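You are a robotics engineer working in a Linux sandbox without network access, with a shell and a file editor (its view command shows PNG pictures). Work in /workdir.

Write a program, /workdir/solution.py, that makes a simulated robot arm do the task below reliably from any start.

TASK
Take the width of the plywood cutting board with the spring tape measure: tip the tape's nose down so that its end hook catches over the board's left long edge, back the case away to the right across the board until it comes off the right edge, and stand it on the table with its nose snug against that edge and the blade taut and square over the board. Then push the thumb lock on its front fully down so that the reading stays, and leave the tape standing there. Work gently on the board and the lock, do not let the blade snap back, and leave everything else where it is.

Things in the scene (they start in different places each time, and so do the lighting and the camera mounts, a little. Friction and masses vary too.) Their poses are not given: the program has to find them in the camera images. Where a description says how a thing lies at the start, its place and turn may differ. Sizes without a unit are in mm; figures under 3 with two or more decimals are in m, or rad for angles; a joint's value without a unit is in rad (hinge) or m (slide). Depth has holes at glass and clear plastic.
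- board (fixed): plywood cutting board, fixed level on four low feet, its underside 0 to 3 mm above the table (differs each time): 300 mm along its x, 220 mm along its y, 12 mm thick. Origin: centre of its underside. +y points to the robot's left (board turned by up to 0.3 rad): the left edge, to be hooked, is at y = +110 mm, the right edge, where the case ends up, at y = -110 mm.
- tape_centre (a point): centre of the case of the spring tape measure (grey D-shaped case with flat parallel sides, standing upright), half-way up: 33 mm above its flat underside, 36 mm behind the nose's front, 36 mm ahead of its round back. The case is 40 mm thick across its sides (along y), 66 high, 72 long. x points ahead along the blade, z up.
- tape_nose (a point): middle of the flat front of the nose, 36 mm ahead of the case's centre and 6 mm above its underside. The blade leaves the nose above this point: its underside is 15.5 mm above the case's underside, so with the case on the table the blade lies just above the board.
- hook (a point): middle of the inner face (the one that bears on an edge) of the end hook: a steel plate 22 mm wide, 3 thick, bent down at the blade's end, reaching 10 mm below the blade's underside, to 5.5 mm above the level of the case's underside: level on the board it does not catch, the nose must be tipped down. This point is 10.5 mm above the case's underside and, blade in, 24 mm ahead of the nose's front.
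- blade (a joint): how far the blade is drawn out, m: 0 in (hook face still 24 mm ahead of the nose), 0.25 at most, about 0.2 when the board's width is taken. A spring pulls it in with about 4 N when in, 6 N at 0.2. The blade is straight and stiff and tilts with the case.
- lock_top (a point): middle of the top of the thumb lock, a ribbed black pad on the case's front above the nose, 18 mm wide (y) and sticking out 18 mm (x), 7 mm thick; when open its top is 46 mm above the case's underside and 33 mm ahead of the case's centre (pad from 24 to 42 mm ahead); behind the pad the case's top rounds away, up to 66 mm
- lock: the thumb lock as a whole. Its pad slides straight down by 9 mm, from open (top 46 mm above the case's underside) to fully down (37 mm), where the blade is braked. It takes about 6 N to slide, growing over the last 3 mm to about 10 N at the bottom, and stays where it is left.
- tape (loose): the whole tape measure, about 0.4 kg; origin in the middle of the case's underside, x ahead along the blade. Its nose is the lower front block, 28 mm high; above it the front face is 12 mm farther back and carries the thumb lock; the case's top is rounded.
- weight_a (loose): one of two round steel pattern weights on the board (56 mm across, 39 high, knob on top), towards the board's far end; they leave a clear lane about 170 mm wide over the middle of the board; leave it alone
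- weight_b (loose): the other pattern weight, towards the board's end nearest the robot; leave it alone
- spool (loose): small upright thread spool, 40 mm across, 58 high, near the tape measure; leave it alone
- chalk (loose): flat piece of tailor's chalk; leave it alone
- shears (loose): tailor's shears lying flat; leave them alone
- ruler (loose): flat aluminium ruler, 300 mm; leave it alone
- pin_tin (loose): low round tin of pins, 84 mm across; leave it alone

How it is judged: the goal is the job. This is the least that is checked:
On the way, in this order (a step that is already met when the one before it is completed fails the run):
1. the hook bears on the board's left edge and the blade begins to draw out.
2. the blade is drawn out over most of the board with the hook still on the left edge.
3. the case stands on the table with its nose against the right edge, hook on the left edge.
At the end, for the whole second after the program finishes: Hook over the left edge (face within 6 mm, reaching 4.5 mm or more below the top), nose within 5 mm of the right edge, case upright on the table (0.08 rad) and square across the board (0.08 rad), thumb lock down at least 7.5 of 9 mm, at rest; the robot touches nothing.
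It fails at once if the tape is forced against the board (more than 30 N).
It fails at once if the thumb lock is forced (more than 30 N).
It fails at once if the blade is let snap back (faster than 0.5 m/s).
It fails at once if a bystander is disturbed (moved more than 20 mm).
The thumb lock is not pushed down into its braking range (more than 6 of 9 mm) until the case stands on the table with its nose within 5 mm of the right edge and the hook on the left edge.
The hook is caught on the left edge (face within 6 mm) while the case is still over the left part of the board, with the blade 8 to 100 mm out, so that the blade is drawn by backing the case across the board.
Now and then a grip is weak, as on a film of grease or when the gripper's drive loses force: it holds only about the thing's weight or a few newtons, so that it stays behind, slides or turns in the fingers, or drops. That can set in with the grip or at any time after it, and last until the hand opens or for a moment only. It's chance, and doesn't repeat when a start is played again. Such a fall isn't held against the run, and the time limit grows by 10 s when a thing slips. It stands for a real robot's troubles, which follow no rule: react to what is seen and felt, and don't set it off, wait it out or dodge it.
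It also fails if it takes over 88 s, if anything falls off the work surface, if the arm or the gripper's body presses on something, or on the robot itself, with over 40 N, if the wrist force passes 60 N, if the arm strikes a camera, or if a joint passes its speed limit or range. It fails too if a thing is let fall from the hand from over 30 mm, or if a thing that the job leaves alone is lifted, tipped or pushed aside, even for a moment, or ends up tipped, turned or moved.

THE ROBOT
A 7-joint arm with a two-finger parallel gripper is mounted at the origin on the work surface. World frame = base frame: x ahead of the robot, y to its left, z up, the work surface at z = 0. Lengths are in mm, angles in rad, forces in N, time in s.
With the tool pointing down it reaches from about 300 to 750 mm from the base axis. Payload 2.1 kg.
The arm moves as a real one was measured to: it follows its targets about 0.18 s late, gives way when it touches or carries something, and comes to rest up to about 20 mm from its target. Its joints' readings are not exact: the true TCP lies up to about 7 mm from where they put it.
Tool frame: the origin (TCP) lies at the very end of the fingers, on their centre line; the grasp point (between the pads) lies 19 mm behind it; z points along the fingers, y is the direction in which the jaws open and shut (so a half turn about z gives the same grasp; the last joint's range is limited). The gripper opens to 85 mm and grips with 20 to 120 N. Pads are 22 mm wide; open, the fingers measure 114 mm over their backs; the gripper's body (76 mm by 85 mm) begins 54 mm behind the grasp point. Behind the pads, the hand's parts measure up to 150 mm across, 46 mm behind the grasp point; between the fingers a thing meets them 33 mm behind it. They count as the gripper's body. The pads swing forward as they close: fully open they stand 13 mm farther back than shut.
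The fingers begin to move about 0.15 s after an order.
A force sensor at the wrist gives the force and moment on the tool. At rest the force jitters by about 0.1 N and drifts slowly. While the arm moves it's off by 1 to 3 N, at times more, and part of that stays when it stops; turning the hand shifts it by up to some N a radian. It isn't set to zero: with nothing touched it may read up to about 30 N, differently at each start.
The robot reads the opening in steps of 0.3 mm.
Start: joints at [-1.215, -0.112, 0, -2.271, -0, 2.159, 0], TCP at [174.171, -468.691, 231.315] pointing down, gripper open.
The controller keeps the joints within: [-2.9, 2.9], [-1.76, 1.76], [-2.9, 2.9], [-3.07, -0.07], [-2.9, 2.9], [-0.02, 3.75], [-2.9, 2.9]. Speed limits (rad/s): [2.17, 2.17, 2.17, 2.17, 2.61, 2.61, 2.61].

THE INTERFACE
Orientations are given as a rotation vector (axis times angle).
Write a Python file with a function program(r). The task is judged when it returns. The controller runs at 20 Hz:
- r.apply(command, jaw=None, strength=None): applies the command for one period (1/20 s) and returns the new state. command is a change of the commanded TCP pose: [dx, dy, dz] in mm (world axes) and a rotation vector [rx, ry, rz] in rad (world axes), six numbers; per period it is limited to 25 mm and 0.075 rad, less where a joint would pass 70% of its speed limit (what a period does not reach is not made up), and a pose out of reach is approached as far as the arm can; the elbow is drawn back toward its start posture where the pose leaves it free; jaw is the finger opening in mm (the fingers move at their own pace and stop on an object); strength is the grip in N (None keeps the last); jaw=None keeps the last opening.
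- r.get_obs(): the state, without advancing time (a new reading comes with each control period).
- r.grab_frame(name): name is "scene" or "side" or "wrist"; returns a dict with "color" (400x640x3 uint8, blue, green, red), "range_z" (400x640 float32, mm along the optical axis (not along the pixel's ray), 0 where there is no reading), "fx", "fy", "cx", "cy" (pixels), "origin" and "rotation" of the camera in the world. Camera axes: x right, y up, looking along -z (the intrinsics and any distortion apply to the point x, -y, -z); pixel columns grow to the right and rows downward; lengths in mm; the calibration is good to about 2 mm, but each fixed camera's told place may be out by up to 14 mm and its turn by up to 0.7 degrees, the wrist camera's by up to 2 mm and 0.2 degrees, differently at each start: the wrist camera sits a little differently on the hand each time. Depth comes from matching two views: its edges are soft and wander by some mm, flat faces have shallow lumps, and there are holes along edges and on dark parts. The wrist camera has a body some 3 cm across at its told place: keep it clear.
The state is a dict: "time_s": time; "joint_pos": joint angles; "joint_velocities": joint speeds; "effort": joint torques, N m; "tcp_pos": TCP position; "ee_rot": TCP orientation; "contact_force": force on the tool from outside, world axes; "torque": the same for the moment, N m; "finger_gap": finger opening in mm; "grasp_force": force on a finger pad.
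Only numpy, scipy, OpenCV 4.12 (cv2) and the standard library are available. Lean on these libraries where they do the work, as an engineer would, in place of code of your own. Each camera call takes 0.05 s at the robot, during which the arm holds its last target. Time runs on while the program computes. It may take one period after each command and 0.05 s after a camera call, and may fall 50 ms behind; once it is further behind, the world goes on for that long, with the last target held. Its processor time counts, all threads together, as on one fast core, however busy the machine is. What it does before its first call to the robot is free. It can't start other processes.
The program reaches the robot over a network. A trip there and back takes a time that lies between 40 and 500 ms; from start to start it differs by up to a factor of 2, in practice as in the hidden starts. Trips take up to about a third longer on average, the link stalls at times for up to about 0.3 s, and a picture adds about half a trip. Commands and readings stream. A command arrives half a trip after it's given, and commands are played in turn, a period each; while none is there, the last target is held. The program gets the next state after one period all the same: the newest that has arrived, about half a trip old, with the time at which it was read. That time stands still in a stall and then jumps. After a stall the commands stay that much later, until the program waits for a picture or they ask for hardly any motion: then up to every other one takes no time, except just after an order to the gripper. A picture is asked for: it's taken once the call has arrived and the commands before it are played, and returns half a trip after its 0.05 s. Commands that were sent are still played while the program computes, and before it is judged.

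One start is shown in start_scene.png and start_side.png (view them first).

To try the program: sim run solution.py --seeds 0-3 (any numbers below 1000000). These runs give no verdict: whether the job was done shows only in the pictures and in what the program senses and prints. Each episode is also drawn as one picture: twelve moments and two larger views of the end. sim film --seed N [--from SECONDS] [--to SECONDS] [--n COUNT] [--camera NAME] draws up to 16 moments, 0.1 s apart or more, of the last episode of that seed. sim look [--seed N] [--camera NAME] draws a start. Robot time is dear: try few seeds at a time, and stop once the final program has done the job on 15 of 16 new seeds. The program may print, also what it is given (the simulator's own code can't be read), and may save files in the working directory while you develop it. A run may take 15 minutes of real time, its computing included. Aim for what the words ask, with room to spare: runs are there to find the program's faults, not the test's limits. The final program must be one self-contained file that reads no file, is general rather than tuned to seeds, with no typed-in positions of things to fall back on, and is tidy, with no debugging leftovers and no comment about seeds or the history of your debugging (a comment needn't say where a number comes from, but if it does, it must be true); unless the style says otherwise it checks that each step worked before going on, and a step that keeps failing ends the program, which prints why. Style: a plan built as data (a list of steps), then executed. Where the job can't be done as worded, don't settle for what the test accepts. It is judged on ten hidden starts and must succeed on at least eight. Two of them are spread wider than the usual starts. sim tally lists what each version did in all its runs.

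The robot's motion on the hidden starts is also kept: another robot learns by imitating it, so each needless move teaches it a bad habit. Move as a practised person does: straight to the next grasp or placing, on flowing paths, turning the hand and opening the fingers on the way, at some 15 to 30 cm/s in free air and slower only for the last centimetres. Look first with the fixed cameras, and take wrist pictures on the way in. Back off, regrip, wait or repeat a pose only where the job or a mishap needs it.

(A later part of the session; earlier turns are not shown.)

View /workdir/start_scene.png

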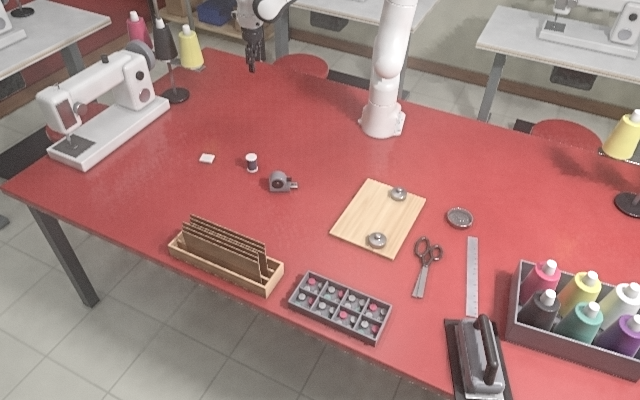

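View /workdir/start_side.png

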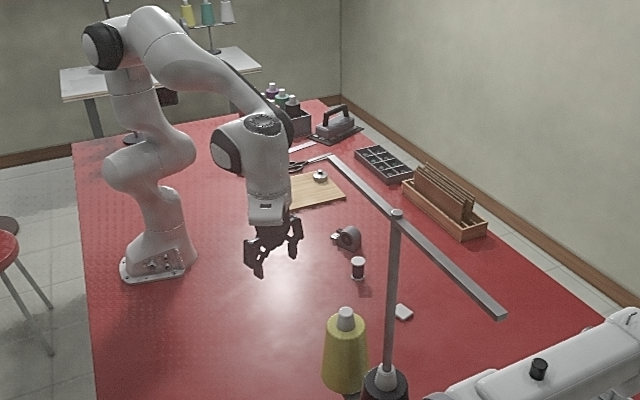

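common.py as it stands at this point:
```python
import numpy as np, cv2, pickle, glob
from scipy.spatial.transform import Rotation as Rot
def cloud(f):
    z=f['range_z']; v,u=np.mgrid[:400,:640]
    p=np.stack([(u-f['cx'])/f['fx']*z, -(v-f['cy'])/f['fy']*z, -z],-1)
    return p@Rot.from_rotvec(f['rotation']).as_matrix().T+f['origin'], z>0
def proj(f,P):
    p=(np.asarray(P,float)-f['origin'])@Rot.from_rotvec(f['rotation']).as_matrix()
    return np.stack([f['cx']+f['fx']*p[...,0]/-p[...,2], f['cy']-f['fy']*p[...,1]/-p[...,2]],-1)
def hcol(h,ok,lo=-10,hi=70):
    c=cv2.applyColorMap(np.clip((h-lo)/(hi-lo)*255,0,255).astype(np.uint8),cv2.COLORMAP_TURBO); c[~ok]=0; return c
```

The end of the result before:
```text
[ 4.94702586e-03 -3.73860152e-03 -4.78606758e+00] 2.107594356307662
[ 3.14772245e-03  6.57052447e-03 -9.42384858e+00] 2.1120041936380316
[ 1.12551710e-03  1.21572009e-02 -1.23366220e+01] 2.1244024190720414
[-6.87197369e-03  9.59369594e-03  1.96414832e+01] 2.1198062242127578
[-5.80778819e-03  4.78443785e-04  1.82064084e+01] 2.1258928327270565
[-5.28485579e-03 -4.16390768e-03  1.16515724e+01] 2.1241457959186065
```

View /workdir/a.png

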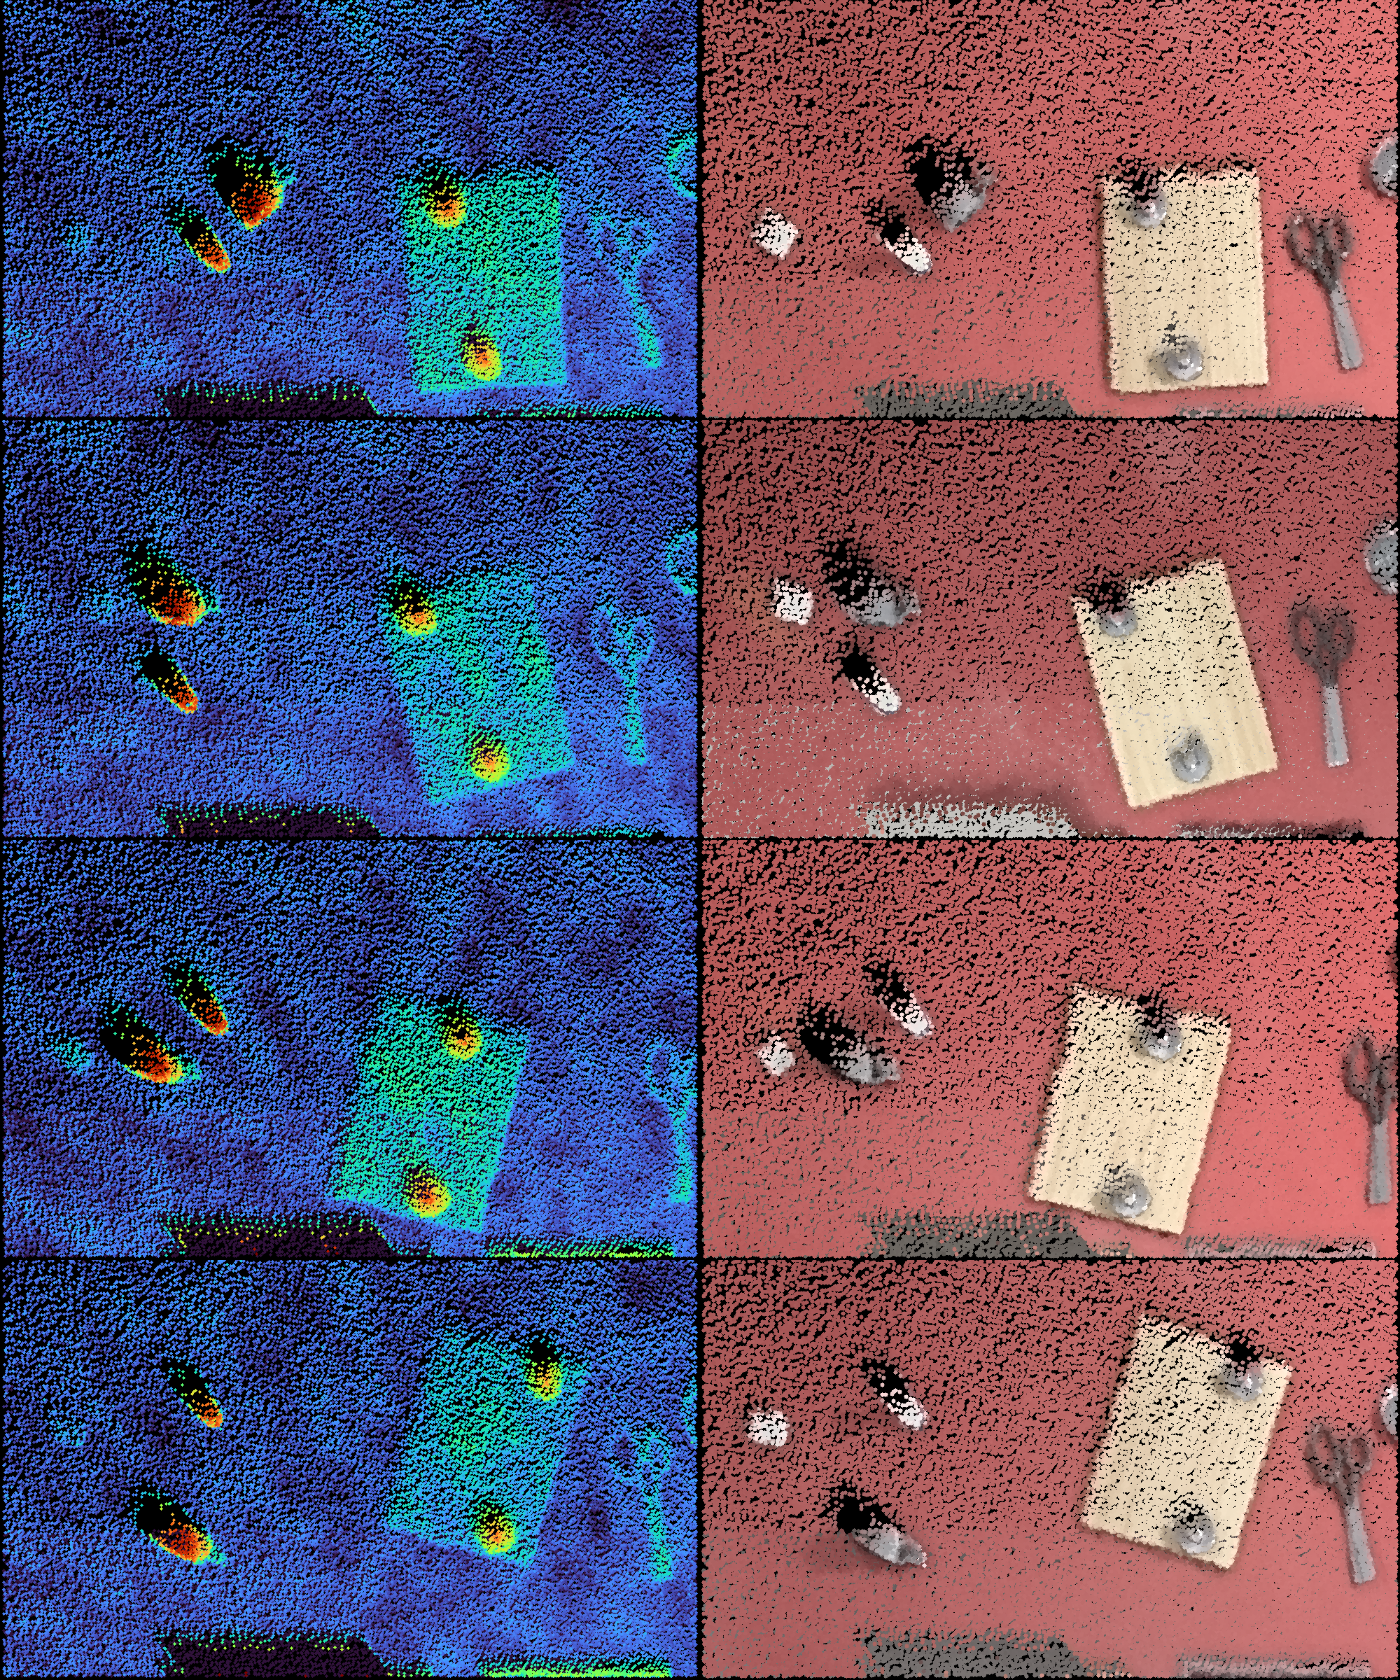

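```bash
cd /workdir; cat > ex1.py <<'E'
import numpy as np, cv2, pickle, time
from scipy.spatial.transform import Rotation as Rot
from scipy import ndimage as ndi
def cloud(f):
    z=f['range_z']; v,u=np.mgrid[:400,:640]
    p=np.stack([(u-f['cx'])/f['fx']*z, -(v-f['cy'])/f['fy']*z, -z],-1)
    return p@Rot.from_rotvec(f['rotation']).as_matrix().T+f['origin'], z>0
def coarse(f):
    P,ok=cloud(f)
    m=ok&(P[...,0]>150)&(P[...,0]<800)&(abs(P[...,1])<600)&(abs(P[...,2])<45)
    Q=P[m][::5]; A=np.c_[Q[:,:2],np.ones(len(Q))]; c=np.array([0,0,np.median(Q[:,2])])
    for t in (15,8,5,4):
        k=abs(Q[:,2]-A@c)<t; c=np.linalg.lstsq(A[k],Q[k,2],rcond=None)[0]
    h=P[...,2]-P[...,0]*c[0]-P[...,1]*c[1]-c[2]
    reg=ok&(P[...,0]>250)&(P[...,0]<730)&(abs(P[...,1])<600)
    lab,n=ndi.label(reg&(h>35)&(P[...,1]<0))
    best=max((i for i in range(1,n+1) if h[lab==i].max()<80),key=lambda i:(lab==i).sum())
    t=P[lab==best].mean(0)
    lab,n=ndi.label(reg&(h>8)&(h<20))
    b=P[lab==np.argmax(np.bincount(lab.ravel())[1:])+1].mean(0)
    return t,b
def down(yaw,pitch=0):
    return Rot.from_euler('z',yaw)*Rot.from_euler('y',pitch)*Rot.from_euler('y',np.pi)
def program(r):
    log=[];fr=[]
    f=r.grab_frame('scene'); fr.append(f); t,b=coarse(f); print(t,b)
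    S={'p':np.array([174.171,-468.691,231.315]),'R':Rot.from_rotvec(r.get_obs()['ee_rot'])}
    def go(p,R,T,hold=0,jaw=None):
        p0,R0=S['p'],S['R']; dr=(R*R0.inv()).as_rotvec(); n=int(T*20)
        for i in range(1,n+hold+1):
            s=min(i/n,1); s=s*s*(3-2*s)
            pn=p0+(p-p0)*s; Rn=Rot.from_rotvec(dr*s)*R0
            o=r.apply(np.r_[pn-S['p'],(Rn*S['R'].inv()).as_rotvec()],jaw=jaw)
            S['p'],S['R']=pn,Rn; log.append((pn,Rn.as_rotvec(),o))
    def pic():
        f=r.grab_frame('wrist'); f['obs']=r.get_obs(); fr.append(f)
    Y=np.pi/2
    go(np.r_[t[:2],170],down(Y),1.6); pic(); go(S['p'],S['R'],1); pic()
    go(np.r_[t[:2],100],down(Y),.8,20); pic()
    go(np.r_[t[:2]+[0,50],100],down(Y,.5),1,20); pic()
    go(np.r_[b[:2],170],down(Y),1.6,20); pic()
    go(np.r_[b[:2]+[0,60],80],down(Y,.55),1.2,20); pic()
    go(np.r_[b[:2]+[0,-150],80],down(Y,0.05),2.5,20,jaw=0); pic()
    for k in range(2): go(S['p']+[0,10,0],S['R'],1,10)
    for k in range(2): go(S['p']+[0,0,-10],S['R'],1,10)
    for k in range(2): go(S['p']+[0,0,10],S['R'],1,10)
    pickle.dump((log,fr),open('/workdir/d/e_%d.pk'%t[0],'wb'))
E
sim run ex1.py --seeds 0-1; ls d pics
```

```text
seed 0: ran (26.64 s)
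  peaks (forces smoothed over 0.04 s; joint_speed as a share of its limit): {'wrist_N': 1.6, 'joint_speed': 0.43}
  printed:
    [ 608.32751076 -331.610095     62.8735011 ] [467.24861435  92.06900434  29.26171636]
seed 1: ran (26.28 s)
  peaks (forces smoothed over 0.04 s; joint_speed as a share of its limit): {'wrist_N': 1.34, 'joint_speed': 0.59}
  printed:
    [ 471.07516792 -342.13151058   40.80335723] [586.40799431  90.9835378    5.30981066]
seed 0 drawn, picture: /workdir/pics/film_8_0.png
seed 1 drawn, picture: /workdir/pics/film_8_1.png
2 run
d:
e_471.pk
e_608.pk
s_1799223740510246837.pk
s_1799223740523515907.pk
s_1799223740537754818.pk
s_1799223740613397511.pk
s_1799223744329503398.pk
s_1799223744377814970.pk

pics:
film_8_0.png
film_8_1.png
```

```bash
cd /workdir; cat > v3.py <<'E'
from common import *
np.set_printoptions(precision=1,suppress=True,linewidth=200)
log,fr=pickle.load(open('d/e_608.pk','rb'))
for i,(p,rv,o) in enumerate(log):
    if i%4==0: print(i,'%.2f'%o['time_s'],p,o['tcp_pos']-p,1000*(Rot.from_rotvec(o['ee_rot'])*Rot.from_rotvec(rv).inv()).as_rotvec(),o['contact_force']-log[0][2]['contact_force'],10*(o['torque']-log[0][2]['torque']),o['finger_gap'])
rows=[]
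for f in fr[2:]:
    P,ok=cloud(f); rows.append(np.hstack([f['color'],hcol(P[...,2],ok)]))
cv2.imwrite('a.png',np.vstack(rows))
for f in fr[1:]:
    o=f['obs'];R=Rot.from_rotvec(o['ee_rot']).as_matrix();print(o['time_s'],R.T@(f['origin']-o['tcp_pos']))
E
python3 v3.py
```

View /workdir/a.png

```text
0 0.18 [ 175.4 -468.3  231.1] [-1.4  0.1 -2.1] [0. 0. 1.] [0. 0. 0.] [0. 0. 0.] 85.492
4 0.38 [ 202.7 -459.7  227.3] [-28.6  -8.5   1.7] [ 0.3  0.1 23.5] [-0.4 -0.2  0.1] [-0.   0.4 -0.2] 85.492
8 0.57 [ 257.9 -442.3  219.5] [-78.5 -23.8   9. ] [ 1.6  1.2 71.2] [-2.   0.  -0.5] [-0.7  1.6  0. ] 85.492
12 0.78 [ 330.9 -419.2  209.2] [-115.7  -32.    14.1] [  5.6   7.4 102.7] [-2.2 -0.5  0.6] [-0.6  1.1 -0. ] 85.492
16 0.98 [ 411.6 -393.7  197.8] [-132.   -32.4   15.7] [  1.7   9.  121. ] [-1.1 -0.7 -1.1] [ 0.2  0.3 -0. ] 85.492
20 1.19 [ 489.7 -369.1  186.8] [-129.   -26.8   16.6] [  5.   -0.2 118.6] [ 0.4  0.  -0.1] [ 0.6 -0.4  0. ] 85.492
24 1.39 [ 555.1 -348.4  177.5] [-115.5  -21.2   15.4] [  2.3  -4.4 107.7] [ 0.4  1.  -0.3] [ 0.9 -0.4 -0. ] 85.492
28 1.59 [ 597.6 -335.   171.5] [-83.6 -12.4   9.4] [ -2.8 -14.1  84.8] [0.3 0.8 0.3] [ 0.8 -0.7  0.1] 85.492
32 2.02 [ 608.3 -331.6  170. ] [-4.  11.1 -7.1] [ 10.6 -12.8  25. ] [ 1.2  0.3 -0.3] [ 1.1 -1.5  0.2] 85.492
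36 2.22 [ 608.3 -331.6  170. ] [-0.5  6.7 -7.9] [ 10.  -11.5  18.1] [-0.  -0.3 -0.2] [ 0.5 -0.4  0.2] 85.492
40 2.42 [ 608.3 -331.6  170. ] [-1.5  2.6 -6.5] [ 4.3 -9.6 13.6] [ 0.3 -0.2 -0.2] [ 0.8 -0.4  0.1] 85.492
44 2.61 [ 608.3 -331.6  170. ] [-1.5  2.2 -6.8] [-1.5 -6.3 14.7] [ 0.6 -0.1 -0.3] [ 1.  -0.6  0.1] 85.492
48 2.81 [ 608.3 -331.6  170. ] [-1.7  1.6 -7.1] [-7.3 -2.9 15.4] [ 0.4 -0.  -0.3] [ 1.4 -0.6  0.2] 85.492
52 3.22 [ 608.3 -331.6  169.2] [-2.1  0.3 -6.6] [-13.2   0.7  12. ] [ 0.6 -0.1 -0.2] [ 1.3 -0.9  0.1] 85.492
56 3.42 [ 608.3 -331.6  153.8] [-2.1  0.3  8.7] [-13.6   1.   11.1] [ 0.5 -0.1 -0.1] [ 1.4 -0.8 -0. ] 85.492
60 3.62 [ 608.3 -331.6  128.5] [-3.2  0.7 29.4] [-10.8   7.4   8.8] [ 0.2 -0.4  0.1] [ 1.  -1.2  0.1] 85.492
64 3.83 [ 608.3 -331.6  106.5] [-2.8  0.7 30.5] [-6.2 15.5  8. ] [ 1.1 -0.2  0.4] [ 1.1 -1.3  0.1] 85.492
68 4.02 [ 608.3 -331.6  100. ] [-1.7  0.3 10.8] [-4.5 16.9  7.6] [ 0.2  0.5 -0.2] [ 1.3 -1.4  0.1] 85.492
72 4.22 [ 608.3 -331.6  100. ] [-1.6  0.3 -6.2] [-2.9 19.1  5.9] [ 0.7 -0.5 -0.6] [ 1.1 -1.4  0. ] 85.492
76 4.42 [ 608.3 -331.6  100. ] [-1.3  0.3 -7.2] [-3.  18.7  3.6] [ 0.3 -0.1  0. ] [ 1.  -1.3 -0. ] 85.492
80 4.62 [ 608.3 -331.6  100. ] [-1.1  0.5 -7.3] [-3.4 18.5  1.5] [ 0.3 -0.3 -0.2] [ 1.1 -1.3 -0. ] 85.492
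84 4.82 [ 608.3 -331.6  100. ] [-1.1  0.5 -7.4] [-3.7 18.7 -0.6] [ 0.3 -0.2 -0.1] [ 1.1 -1.3  0. ] 85.492
88 5.20 [ 608.3 -331.2  100. ] [-1.1  0.2 -7.6] [-0.6 19.1 -3.9] [ 0.2 -0.3 -0.1] [ 0.9 -1.3 -0.1] 85.492
92 5.41 [ 608.3 -323.8  100. ] [-0.7 -7.4 -7.5] [72.2 18.2 -4.4] [-0.1 -0.2 -0.3] [ 1.2 -0.8 -0.1] 85.492
96 5.61 [ 608.3 -310.3  100. ] [  4.9 -19.3  -8.6] [173.9   7.3   5.8] [ 0.3 -1.   0.2] [ 1.2 -1.   0. ] 85.492
100 5.81 [ 608.3 -295.7  100. ] [  9.2 -23.3 -11.2] [199.6  12.5   8.6] [ 0.8 -1.   0.1] [ 4.5 -0.9  0. ] 85.492
104 5.99 [ 608.3 -284.6  100. ] [ 11.  -15.9 -11.3] [170.7  19.7   8.5] [1.3 0.5 0.1] [ 8.9 -1.2  0.6] 85.492
108 6.21 [ 608.3 -281.6  100. ] [  8.8  -0.6 -10.9] [66.6 23.9  7.3] [ 0.  -0.  -0.4] [12.7 -1.2  1.1] 85.492
112 6.40 [ 608.3 -281.6  100. ] [  6.    5.9 -11.3] [12.  25.5  5.2] [ 0.3  0.3 -1.1] [14.2 -0.9  1.2] 85.492
116 6.61 [ 608.3 -281.6  100. ] [  4.3   2.1 -10.4] [ 4.8 24.2  1.1] [ 0.2 -0.5 -0.8] [13.3 -1.1  1.3] 85.492
120 6.79 [ 608.3 -281.6  100. ] [ 3.7 -0.3 -9.6] [ 3.2 22.6 -1.5] [ 0.3 -0.3 -0.7] [13.5 -1.1  1.2] 85.492
124 7.00 [ 608.3 -281.6  100. ] [ 3.7 -0.2 -9.6] [ 3.3 22.3 -1.2] [ 0.2 -0.  -0.8] [13.8 -1.1  1.4] 85.492
128 7.41 [ 607.9 -280.5  100.2] [ 4.1 -1.3 -9.7] [ 0.6 22.3 -0.6] [ 0.3 -0.2 -0.8] [13.8 -1.1  1.3] 85.492
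132 7.61 [ 599.1 -257.1  104.6] [ 12.9 -24.5 -14.1] [-30.8  22.5   0.2] [ 0.6 -0.5 -1. ] [13.4 -1.2  1.5] 85.492
136 7.82 [ 581.1 -209.6  113.5] [ 27.6 -62.6 -21.2] [-88.9  24.1   8.2] [ 0.8 -1.3 -1.1] [12.2 -1.2  1.4] 85.492
140 8.00 [ 557.4 -146.7  125.3] [ 43.8 -91.4 -27.9] [-131.5   15.2   15.1] [-0.1 -1.5 -0.9] [11.6 -1.1  1.2] 85.492
144 8.21 [531.2 -77.3 138.3] [ 52.6 -97.4 -29.6] [-139.5    5.8   18.3] [-0.8  0.2 -0.1] [10.  -1.   1.2] 85.492
148 8.40 [505.8 -10.  150.9] [ 53.8 -95.9 -28.1] [-138.6    5.5   19.2] [ 0.4 -0.3  0.8] [ 9.1 -0.9  0.8] 85.492
152 8.62 [484.5  46.2 161.4] [ 45.4 -76.9 -23.5] [-114.     5.9   20.8] [ 0.6 -1.3 -0.9] [ 6.2 -1.   0.4] 85.492
156 8.79 [470.7  82.8 168.3] [ 36.5 -58.5 -19.9] [-90.7   6.   22.4] [ 1.1  0.4 -0.2] [ 4.8 -0.6  0.3] 85.492
160 9.01 [467.2  92.1 170. ] [ 18.1 -18.2 -11.8] [-39.5   5.1  24.4] [0.1 0.5 0.7] [ 3.3 -0.6 -0. ] 85.492
164 9.21 [467.2  92.1 170. ] [ 8.3  0.  -7.7] [-16.5   3.7  25.5] [-0.3  0.1 -0.2] [ 2.6 -0.7  0.1] 85.492
168 9.42 [467.2  92.1 170. ] [ 6.5  0.4 -8. ] [-14.9   5.3  24.2] [ 0.4 -0.2 -0.1] [ 1.6 -1.1  0. ] 85.492
172 9.60 [467.2  92.1 170. ] [ 6.3  0.4 -8.2] [-15.    5.7  24.2] [ 0.5 -0.3 -0.1] [ 1.6 -1.3  0.1] 85.492
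176 9.81 [467.2  92.1 170. ] [ 6.3  0.4 -8.2] [-15.    5.7  24.2] [ 0.5 -0.4 -0.1] [ 1.6 -1.3  0. ] 85.492
180 10.19 [467.2  92.4 169.5] [ 6.5 -0.7 -7.7] [-12.1   5.7  22.6] [ 0.5 -0.1 -0. ] [ 1.6 -1.2  0.1] 85.492
184 10.39 [467.2  98.8 159.9] [ 6.5 -7.1  1.9] [46.8  6.4 22. ] [ 0.6 -0.4 -0.2] [ 1.3 -1.5  0.2] 85.492
188 10.60 [467.2 111.1 141.5] [  4.  -15.9  18.4] [139.6   6.7  13.2] [ 0.8 -1.3  0.5] [ 1.3 -1.3  0. ] 85.492
192 10.80 [467.2 125.8 119.4] [ -1.4 -21.6  28.6] [180.4   1.7  11.8] [-0.2 -1.6  0.7] [ 4.3 -1.3  0.5] 85.492
196 10.99 [467.2 139.7  98.5] [ -9.1 -21.2  27.6] [186.6   4.7  13.9] [ 0.  -0.4 -0.5] [ 8.  -0.8  0.6] 85.492
200 11.20 [467.2 149.5  83.9] [-11.6 -15.3  19.2] [143.1  10.8  13.4] [-0.5  0.6 -1.1] [11.5 -1.   1. ] 85.492
204 11.39 [467.2 152.1  80. ] [-11.9  -4.7   4.7] [70.  16.9 12.2] [ 0.3 -0.1 -1.1] [13.8 -0.8  1.2] 85.492
208 11.60 [467.2 152.1  80. ] [-10.6   4.1  -7.9] [20.6 22.5 11.1] [-0.   0.2 -1.2] [15.3 -0.9  1.3] 85.492
212 11.80 [467.2 152.1  80. ] [-7.   2.9 -8.7] [13.7 19.9  6.8] [ 0.6 -0.3 -0.7] [14.8 -1.2  1.6] 85.492
216 12.01 [467.2 152.1  80. ] [-4.9  0.9 -7.7] [ 9.5 15.5  4.2] [ 0.5 -0.6 -1. ] [14.6 -0.9  1.3] 85.492
220 12.21 [467.2 152.1  80. ] [-4.6  0.6 -7.3] [ 5.  13.2  6.1] [ 0.3 -0.4 -0.7] [14.9 -0.7  1.5] 85.492
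224 12.59 [467.2 151.8  80. ] [-3.9 -0.3 -6.6] [-3.1  9.3  7.8] [ 0.4 -0.2 -0.8] [14.8 -0.7  1.6] 85.492
228 12.79 [467.2 146.2  80. ] [-3.7  5.1 -6.4] [-17.8   8.5   8. ] [ 0.4  0.  -1. ] [15.2 -0.7  1.6] 84.956
232 13.00 [467.2 134.1  80. ] [-2.3 13.5 -6.1] [-49.8   6.7   1.9] [ 0.3 -0.4 -0.7] [15.2 -0.6  1.5] 56.548
236 13.18 [467.2 116.9  80. ] [ 2.5 23.9 -6.7] [-85.3   0.1  -8.3] [ 0.5  0.2 -0.4] [15.1 -0.9  1.6] 28.14
240 13.39 [467.2  95.7  80. ] [ 5.7 31.5 -9.6] [-105.9    0.1   -9.5] [ 0.7  0.1 -0.9] [15.  -0.8  1.5] 0.0
244 13.60 [467.2  72.1  80. ] [ 7.2 33.3 -9.8] [-113.7    3.6  -10.9] [ 0.4  0.1 -1.3] [13.6 -1.2  1.5] 0.0
248 13.79 [467.2  47.1  80. ] [ 7.6 34.8 -9.2] [-119.5    7.2  -12. ] [-0.1 -1.1  0. ] [12.2 -1.1  1.2] 0.0
252 13.98 [467.2  22.1  80. ] [ 6.9 35.5 -9.2] [-120.7   11.5  -12.4] [-0.1 -0.2  0.6] [10.8 -1.4  1.3] 0.0
256 14.19 [467.2  -1.6  80. ] [ 5.9 32.6 -9.2] [-111.7   16.2  -12.7] [ 0.2 -0.2 -0.6] [ 9.1 -1.3  1. ] 0.0
260 14.39 [467.2 -22.7  80. ] [ 4.8 29.1 -9.2] [-100.5   20.1  -12.8] [ 0.6 -0.7 -0.3] [ 7.3 -1.5  0.6] 0.0
264 14.57 [467.2 -40.   80. ] [ 3.9 25.9 -9. ] [-89.6  22.8 -12.6] [ 0.5 -0.5 -0.1] [ 6.1 -1.8  0.6] 0.0
268 14.80 [467.2 -52.1  80. ] [ 3.  17.  -8.9] [-64.8  24.8 -12.2] [ 0.4 -0.5  0.2] [ 4.6 -1.7  0.3] 0.0
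272 14.99 [467.2 -57.7  80. ] [ 2.5  9.2 -8.9] [-44.9  25.6 -11.8] [ 0.1 -0.4 -0.1] [ 3.7 -1.8  0.4] 0.0
276 15.19 [467.2 -57.9  80. ] [ 1.9  0.5 -8.9] [-26.5  25.9 -11.9] [ 0.8 -0.3  0.1] [ 3.1 -1.9  0.2] 0.0
280 15.39 [467.2 -57.9  80. ] [ 1.6 -2.1 -8.9] [-23.3  25.9 -12.2] [ 0.4 -0.4 -0.2] [ 3.1 -1.7  0.1] 0.0
284 15.59 [467.2 -57.9  80. ] [ 1.7 -0.9 -9. ] [-22.3  26.  -10. ] [ 0.5 -0.3 -0.2] [ 3.3 -1.7  0.2] 0.0
288 15.79 [467.2 -57.9  80. ] [ 1.7 -0.5 -9.1] [-21.2  26.   -9.9] [ 0.7 -0.1 -0.3] [ 3.2 -1.8  0.2] 0.0
292 15.97 [467.2 -57.9  80. ] [ 1.7 -0.5 -9.2] [-20.2  26.  -10.3] [ 0.5  0.1 -0.3] [ 3.1 -1.9  0.2] 0.0
296 16.38 [467.2 -57.3  80. ] [ 1.7 -0.8 -9.2] [-18.6  25.8 -10.7] [ 0.4 -0.2 -0.2] [ 3.2 -1.7  0. ] 0.0
300 16.57 [467.2 -55.1  80. ] [ 1.7 -2.7 -9.2] [-18.1  25.8 -10.2] [ 0.5  0.  -0.1] [ 3.3 -1.8  0.1] 0.0
304 16.77 [467.2 -52.2  80. ] [ 1.9 -4.6 -9.2] [-17.4  25.7  -8.4] [ 0.3 -0.2 -0.3] [ 3.2 -1.9  0.2] 0.0
308 16.98 [467.2 -49.5  80. ] [ 2.2 -4.8 -9.2] [-16.5  25.5  -3.7] [ 0.3 -0.4 -0.2] [ 3.1 -1.7  0.1] 0.0
312 17.17 [467.2 -48.   80. ] [ 2.5 -3.5 -9.2] [-15.6  25.3   1.7] [ 0.3 -0.2  0.1] [ 2.9 -1.5  0.1] 0.0
316 17.38 [467.2 -47.9  80. ] [ 2.8 -1.2 -9.1] [-14.7  25.1   6.3] [ 0.4 -0.5 -0.3] [ 2.9 -1.7  0. ] 0.0
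320 17.57 [467.2 -47.9  80. ] [ 2.9 -0.3 -9.1] [-14.1  25.    7.8] [ 0.1 -0.6 -0.4] [ 2.9 -1.6  0.2] 0.0
324 17.77 [467.2 -47.9  80. ] [ 2.8 -0.5 -9.1] [-13.6  25.    7.4] [ 0.2 -0.5 -0.4] [ 2.9 -1.6  0.1] 0.0
328 17.98 [467.2 -46.4  80. ] [ 2.8 -1.9 -9.1] [-13.1  24.9   7.2] [ 0.1 -0.4 -0.3] [ 2.8 -1.4  0.3] 0.0
332 18.18 [467.2 -43.7  80. ] [ 2.9 -4.1 -9.1] [-12.6  24.9   7.9] [ 0.4 -0.4 -0.5] [ 2.9 -1.6  0.1] 0.0
336 18.38 [467.2 -40.7  80. ] [ 2.9 -5.2 -9.2] [-12.   24.9  11.5] [ 0.4 -0.3  0.1] [ 2.8 -1.6  0.2] 0.0
340 18.58 [467.2 -38.5  80. ] [ 3.  -4.5 -9.2] [-11.3  25.   17.3] [ 0.3 -0.2  0. ] [ 2.9 -1.6  0. ] 0.0
344 18.77 [467.2 -37.9  80. ] [ 3.  -2.6 -9.2] [-10.8  24.9  21. ] [ 0.4 -0.2 -0.1] [ 2.9 -1.6  0.1] 0.0
348 18.98 [467.2 -37.9  80. ] [ 3.  -0.7 -9.2] [-10.4  24.8  21.6] [ 0.4 -0.4 -0.3] [ 2.8 -1.7  0.2] 0.0
352 19.18 [467.2 -37.9  80. ] [ 3.  -0.4 -9.1] [-10.1  24.8  21.6] [ 0.5 -0.3 -0.1] [ 2.8 -1.4  0.1] 0.0
356 19.38 [467.2 -37.9  79.4] [ 3.  -0.6 -8.5] [-9.9 24.8 21. ] [ 0.4 -0.3 -0.3] [ 2.7 -1.7  0. ] 0.0
360 19.57 [467.2 -37.9  77.2] [ 2.9 -0.5 -6.4] [-9.7 24.8 21. ] [ 0.5 -0.4 -0.2] [ 2.9 -1.6  0.1] 0.0
364 19.77 [467.2 -37.9  74.3] [ 2.4 -0.5 -3.8] [-9.4 25.8 21. ] [ 0.4 -0.2  0. ] [ 2.7 -1.7  0.2] 0.0
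368 19.98 [467.2 -37.9  71.6] [ 1.5 -0.3 -2.1] [-8.9 24.8 20.7] [ 0.4 -0.3  0.1] [ 2.8 -1.7  0.1] 0.0
372 20.18 [467.2 -37.9  70.1] [ 0.6 -0.1 -1.8] [-8.4 23.3 20.4] [ 0.5 -0.2  0.1] [ 3.1 -1.5  0. ] 0.0
376 20.38 [467.2 -37.9  70. ] [-0.2  0.  -2.6] [-7.9 22.1 20.1] [ 0.5 -0.4 -0.2] [ 2.9 -1.4 -0. ] 0.0
380 20.58 [467.2 -37.9  70. ] [-0.5  0.1 -3. ] [-7.6 21.8 19.9] [ 0.7 -0.2 -0.1] [ 2.9 -1.5  0.2] 0.0
384 20.77 [467.2 -37.9  69.9] [-0.5  0.1 -3. ] [-7.5 21.7 19.9] [ 0.6 -0.2 -0.1] [ 2.8 -1.6 -0. ] 0.0
388 20.98 [467.2 -37.9  68.4] [-0.5  0.1 -1.5] [-7.4 21.6 19.8] [ 0.6 -0.3 -0.1] [ 2.8 -1.7  0.1] 0.0
392 21.17 [467.2 -37.9  65.7] [-0.6  0.2  1. ] [-7.2 21.  19.7] [ 0.7 -0.2  0. ] [ 2.7 -1.6  0.2] 0.0
396 21.38 [467.2 -37.9  62.8] [-1.1  0.3  2.8] [-6.8 19.8 19.4] [ 0.4 -0.1  0.3] [ 2.7 -1.5 -0. ] 0.0
400 21.58 [467.2 -37.9  60.6] [-1.3  0.4  2.2] [-6.4 19.5 19. ] [ 0.3  0.  -0.2] [ 2.9 -1.5  0.1] 0.0
404 21.77 [467.2 -37.9  60. ] [-1.4  0.5 -0.1] [-6.  19.8 18.8] [ 0.6  0.2 -0.1] [ 2.9 -1.7  0.1] 0.0
408 21.98 [467.2 -37.9  60. ] [-1.5  0.5 -1.8] [-5.8 20.3 18.6] [ 0.3 -0.1  0.1] [ 2.8 -1.4  0.1] 0.0
412 22.15 [467.2 -37.9  60. ] [-1.5  0.5 -1.9] [-5.7 20.3 18.5] [0.2 0.  0. ] [ 2.8 -1.5  0.2] 0.0
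416 22.38 [467.2 -37.9  60.6] [-1.5  0.6 -2.5] [-5.7 20.3 18.5] [ 0.4 -0.   0.1] [ 2.8 -1.6  0.1] 0.0
420 22.57 [467.2 -37.9  62.8] [-1.5  0.6 -4.7] [-5.7 20.3 18.5] [0.3 0.  0.1] [ 2.7 -1.6  0.1] 0.0
424 22.78 [467.2 -37.9  65.7] [-1.5  0.6 -7.7] [-5.6 20.3 18.5] [ 0.4 -0.1 -0. ] [ 2.9 -1.4  0.1] 0.0
428 22.98 [467.2 -37.9  68.4] [ -1.5   0.6 -10.3] [-5.5 20.3 18.6] [0.4 0.  0.1] [ 2.8 -1.6  0.2] 0.0
432 23.18 [467.2 -37.9  69.9] [ -1.5   0.7 -11.8] [-5.5 20.3 18.7] [ 0.3 -0.1  0.1] [ 2.7 -1.6  0.2] 0.0
436 23.37 [467.2 -37.9  70. ] [ -1.3   0.7 -11.6] [-5.4 19.5 18.8] [0.4 0.1 0. ] [ 2.8 -1.4  0.2] 0.0
440 23.57 [467.2 -37.9  70. ] [ -0.7   0.8 -10.5] [-5.4 17.2 18.8] [ 0.5 -0.1 -0. ] [ 2.8 -1.4  0.2] 0.0
444 23.77 [467.2 -37.9  70.1] [ -0.5   0.8 -10.3] [-5.4 16.7 18.8] [ 0.3 -0.3 -0. ] [ 2.6 -1.3  0.2] 0.0
448 23.97 [467.2 -37.9  71.6] [ -0.5   0.8 -11.8] [-5.3 16.7 18.7] [ 0.3 -0.2 -0.1] [ 2.8 -1.3  0.1] 0.0
452 24.06 [467.2 -37.9  74.3] [ -0.5   0.8 -14.5] [-5.3 16.7 18.7] [ 0.3 -0.3 -0.3] [ 2.8 -1.3  0.1] 0.0
456 24.38 [467.2 -37.9  77.2] [  0.4   0.8 -15.9] [-5.4 13.3 18.8] [ 0.4 -0.2  0. ] [ 2.9 -1.4  0.2] 0.0
460 24.57 [467.2 -37.9  79.4] [  0.9   0.8 -17.2] [-5.4 11.4 18.8] [ 0.4 -0.  -0.2] [ 2.8 -1.3  0.3] 0.0
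464 24.77 [467.2 -37.9  80. ] [  2.2   0.8 -15.5] [-5.5  6.6 18.8] [ 0.  -0.  -0.2] [ 3.  -1.   0.3] 0.0
468 24.98 [467.2 -37.9  80. ] [  3.    0.8 -12.8] [-5.7  3.7 18.7] [ 0.4 -0.2 -0.3] [ 2.8 -0.9  0.3] 0.0
472 25.18 [467.2 -37.9  80. ] [  3.1   0.8 -11. ] [-5.9  3.1 18.6] [ 0.3 -0.2 -0.3] [ 2.8 -1.1  0.2] 0.0
1.95 [ -66.4   12.4 -145.1]
3.1667 [ -68.2    1.4 -142.7]
5.1417 [ -68.2    1.2 -142.6]
7.3583 [ -68.2    1.1 -142.6]
10.1417 [ -68.4    1.2 -142.6]
12.55 [ -68.3    1.3 -142.7]
16.225 [ -68.2    1.2 -142.5]
```

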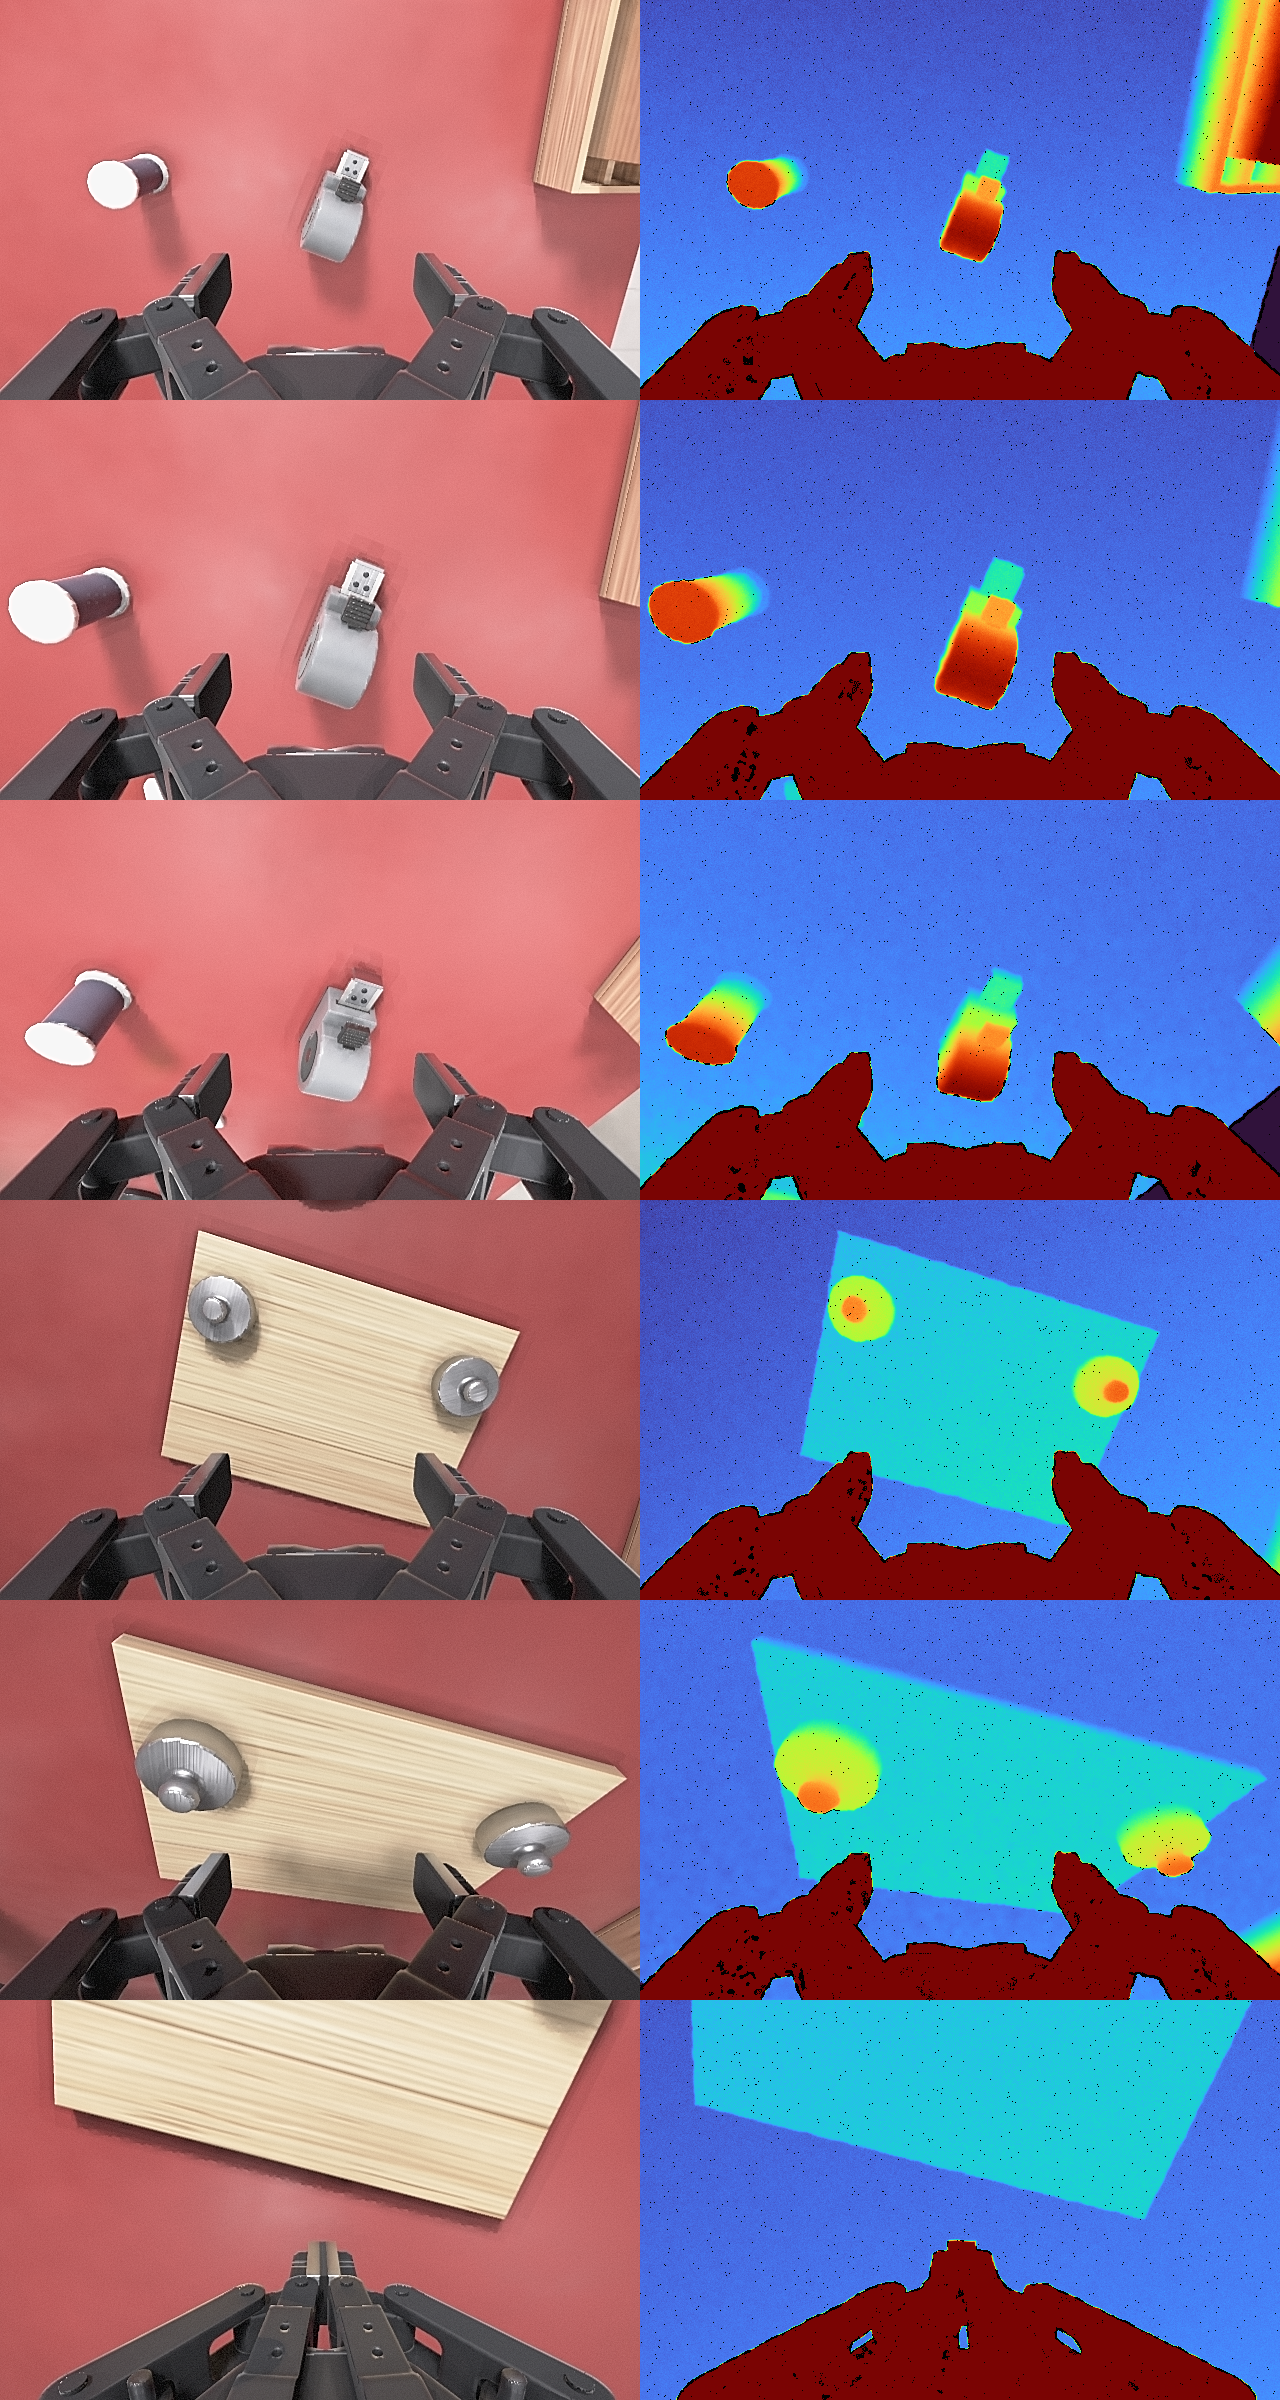

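```bash
cd /workdir; cat > v4.py <<'E'
from common import *
np.set_printoptions(precision=1,suppress=True,linewidth=200)
ims=[]
for fn in ('d/e_608.pk','d/e_471.pk'):
  log,fr=pickle.load(open(fn,'rb'))
  for j,f in enumerate(fr[1:]):
    P,ok=cloud(f); c_=f['color'].astype(int); red=(c_[...,2]-c_[...,1]>40)&(abs(c_[...,1]-c_[...,0])<25)
    m=ok&red&(abs(P[...,2])<25)&(f['range_z']<500); t=f['obs']['tcp_pos']
    Q=P[m]; A=np.c_[Q[:,:2]-t[:2],np.ones(len(Q))]; c=np.array([0,0,np.median(Q[:,2])])
    for th in (15,5,3,2):
        k=abs(Q[:,2]-A@c)<th; c=np.linalg.lstsq(A[k],Q[k,2],rcond=None)[0]
    h=P[...,2]-(P[...,:2]-t[:2])@c[:2]-c[2]
    n=np.array([-c[0],-c[1],1]); C=Rot.align_vectors([[0,0,1]],[n/np.linalg.norm(n)])[0]
    W=C.apply((P-t).reshape(-1,3)).reshape(P.shape)+t
    s=''
    if j>=4:
        b=ok&(h>9)&(h<18); hb=np.median(h[b]); b=cv2.morphologyEx((ok&(h>hb/2)&(h<18)).astype(np.uint8),cv2.MORPH_OPEN,np.ones((5,5)))>0
        s=(hb,cv2.minAreaRect(W[b][:,:2].astype(np.float32)))
    else:
        b=ok&(h>50)&(h<70); b[:,:250]=0;b[:,420:]=0; s=np.percentile(h[b],97),cv2.minAreaRect(W[b][:,:2].astype(np.float32))
    print(j,t,1000*c[:2],'%.1f'%c[2],'%.2f'%np.std((Q[:,2]-A@c)[k]),s)
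    if j in(2,3) and fn=='d/e_608.pk':
        b=ok&(h>3)&(h<70); b[:,:250]=0;b[:,420:]=0
        if j==2:
            T=W[b&(h>20)][:,:2]; mu=T.mean(0); (cx,cy),(w,hh),a=cv2.minAreaRect(T.astype(np.float32)); a=np.radians(a if w>hh else a+90); ax=np.array([np.cos(a),np.sin(a)]); ax*=np.sign(ax[1]); mu=np.array([cx,cy])
        x=(W[b][:,:2]-mu)@ax; y=(W[b][:,:2]-mu)@[-ax[1],ax[0]]; z=h[b]
        im=np.zeros((480,1600,3),np.uint8)
        for g in range(-60,80,10): cv2.line(im,(400+6*g,0),(400+6*g,480),(60,60,60));cv2.line(im,(0,470-6*g),(800,470-6*g),(60,60,60));cv2.line(im,(1200+6*g,0),(1200+6*g,480),(60,60,60));cv2.line(im,(800,240-6*g),(1600,240-6*g),(60,60,60))
        for xx,yy,zz,cc in zip(x,y,z,hcol(h,ok)[b]):
            if abs(yy)<16: cv2.circle(im,(int(400+6*xx),int(470-6*zz)),1,(0,255,0) if abs(yy)<6 else (0,0,255),-1)
            cv2.circle(im,(int(1200+6*xx),int(240-6*yy)),2,cc.tolist(),-1)
        ims.append(im)
cv2.imwrite('a.png',np.vstack(ims))
E
python3 v4.py
```

View /workdir/a.png

```text
0 [ 598.6 -321.   164.6] [  0.4 -21.3] 0.6 0.71 (np.float64(66.2937437565669), ((637.370361328125, -405.4595642089844), (85.81880950927734, 159.83522033691406), 6.014751434326172))
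1 [ 606.2 -331.3  162.6] [ -0.2 -21.5] 0.7 0.71 (np.float64(66.39020269100115), ((646.5611572265625, -412.2397155761719), (152.51504516601562, 126.03752899169922), 79.35169982910156))
2 [ 607.3 -331.1   92.4] [  0.  -20.4] 0.7 0.67 (np.float64(66.23305746205988), ((621.0963134765625, -382.07379150390625), (111.51339721679688, 68.23653411865234), 67.00423431396484))
3 [ 612.1 -281.9   90.5] [ -5.4 -13.9] 2.2 0.61 (np.float64(65.83659056448809), ((608.2949829101562, -402.7154846191406), (153.0948944091797, 51.14676284790039), 69.87483215332031))
4 [473.7  91.8 161.8] [ 10.1 -12.9] 0.8 0.71 (np.float64(12.15036047956616), ((593.2594604492188, 51.40087890625), (226.44467163085938, 541.958740234375), 74.93861389160156))
5 [463.3 151.6  73.4] [ 2.5 -4.2] 1.1 0.60 (np.float64(12.132866350084106), ((598.4088134765625, 49.12968444824219), (234.9952392578125, 549.4220581054688), 74.98529052734375))
6 [468.9 -58.2  70.8] [  5.3 -11.9] 0.8 0.62 (np.float64(12.138306592659848), ((462.42926025390625, 39.10094451904297), (132.83409118652344, 310.0381164550781), 75.3231201171875))
0 [ 461.5 -333.8  166.5] [ -0.  -19.2] 1.4 0.71 (np.float64(66.08752962270991), ((480.0150146484375, -408.16827392578125), (142.472900390625, 142.45301818847656), 83.94329071044922))
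1 [ 466.6 -337.1  164.8] [ -0.1 -19.3] 1.4 0.71 (np.float64(66.1244183763598), ((473.655029296875, -412.6617126464844), (50.04859161376953, 166.52459716796875), 19.804719924926758))
2 [ 470.1 -340.1   93.6] [  0.8 -18. ] 1.1 0.67 (np.float64(66.10552725474697), ((479.9002990722656, -381.2392272949219), (89.69705963134766, 96.78911590576172), 81.74174499511719))
3 [ 476.  -291.7   89.3] [-4.2 -8.8] 1.6 0.61 (np.float64(65.74087602515615), ((455.5177001953125, -384.26263427734375), (214.97784423828125, 96.78064727783203), 41.27558135986328))
4 [583.5  89.9 163.5] [ 12.7 -14.5] 1.5 0.71 (np.float64(12.194332829199766), ((651.1976318359375, 106.82548522949219), (503.915771484375, 328.6166687011719), 5.2898945808410645))
5 [584.2 150.1  74.7] [ 5.5 -9.1] 2.1 0.60 (np.float64(12.163653693069987), ((638.0416259765625, 106.05148315429688), (481.74609375, 315.9361572265625), 6.4649128913879395))
6 [588.8 -59.5  70.6] [  7.8 -15.1] 1.3 0.62 (np.float64(12.21485529672449), ((638.92236328125, -24.812423706054688), (234.7105712890625, 499.30181884765625), 68.30378723144531))
```

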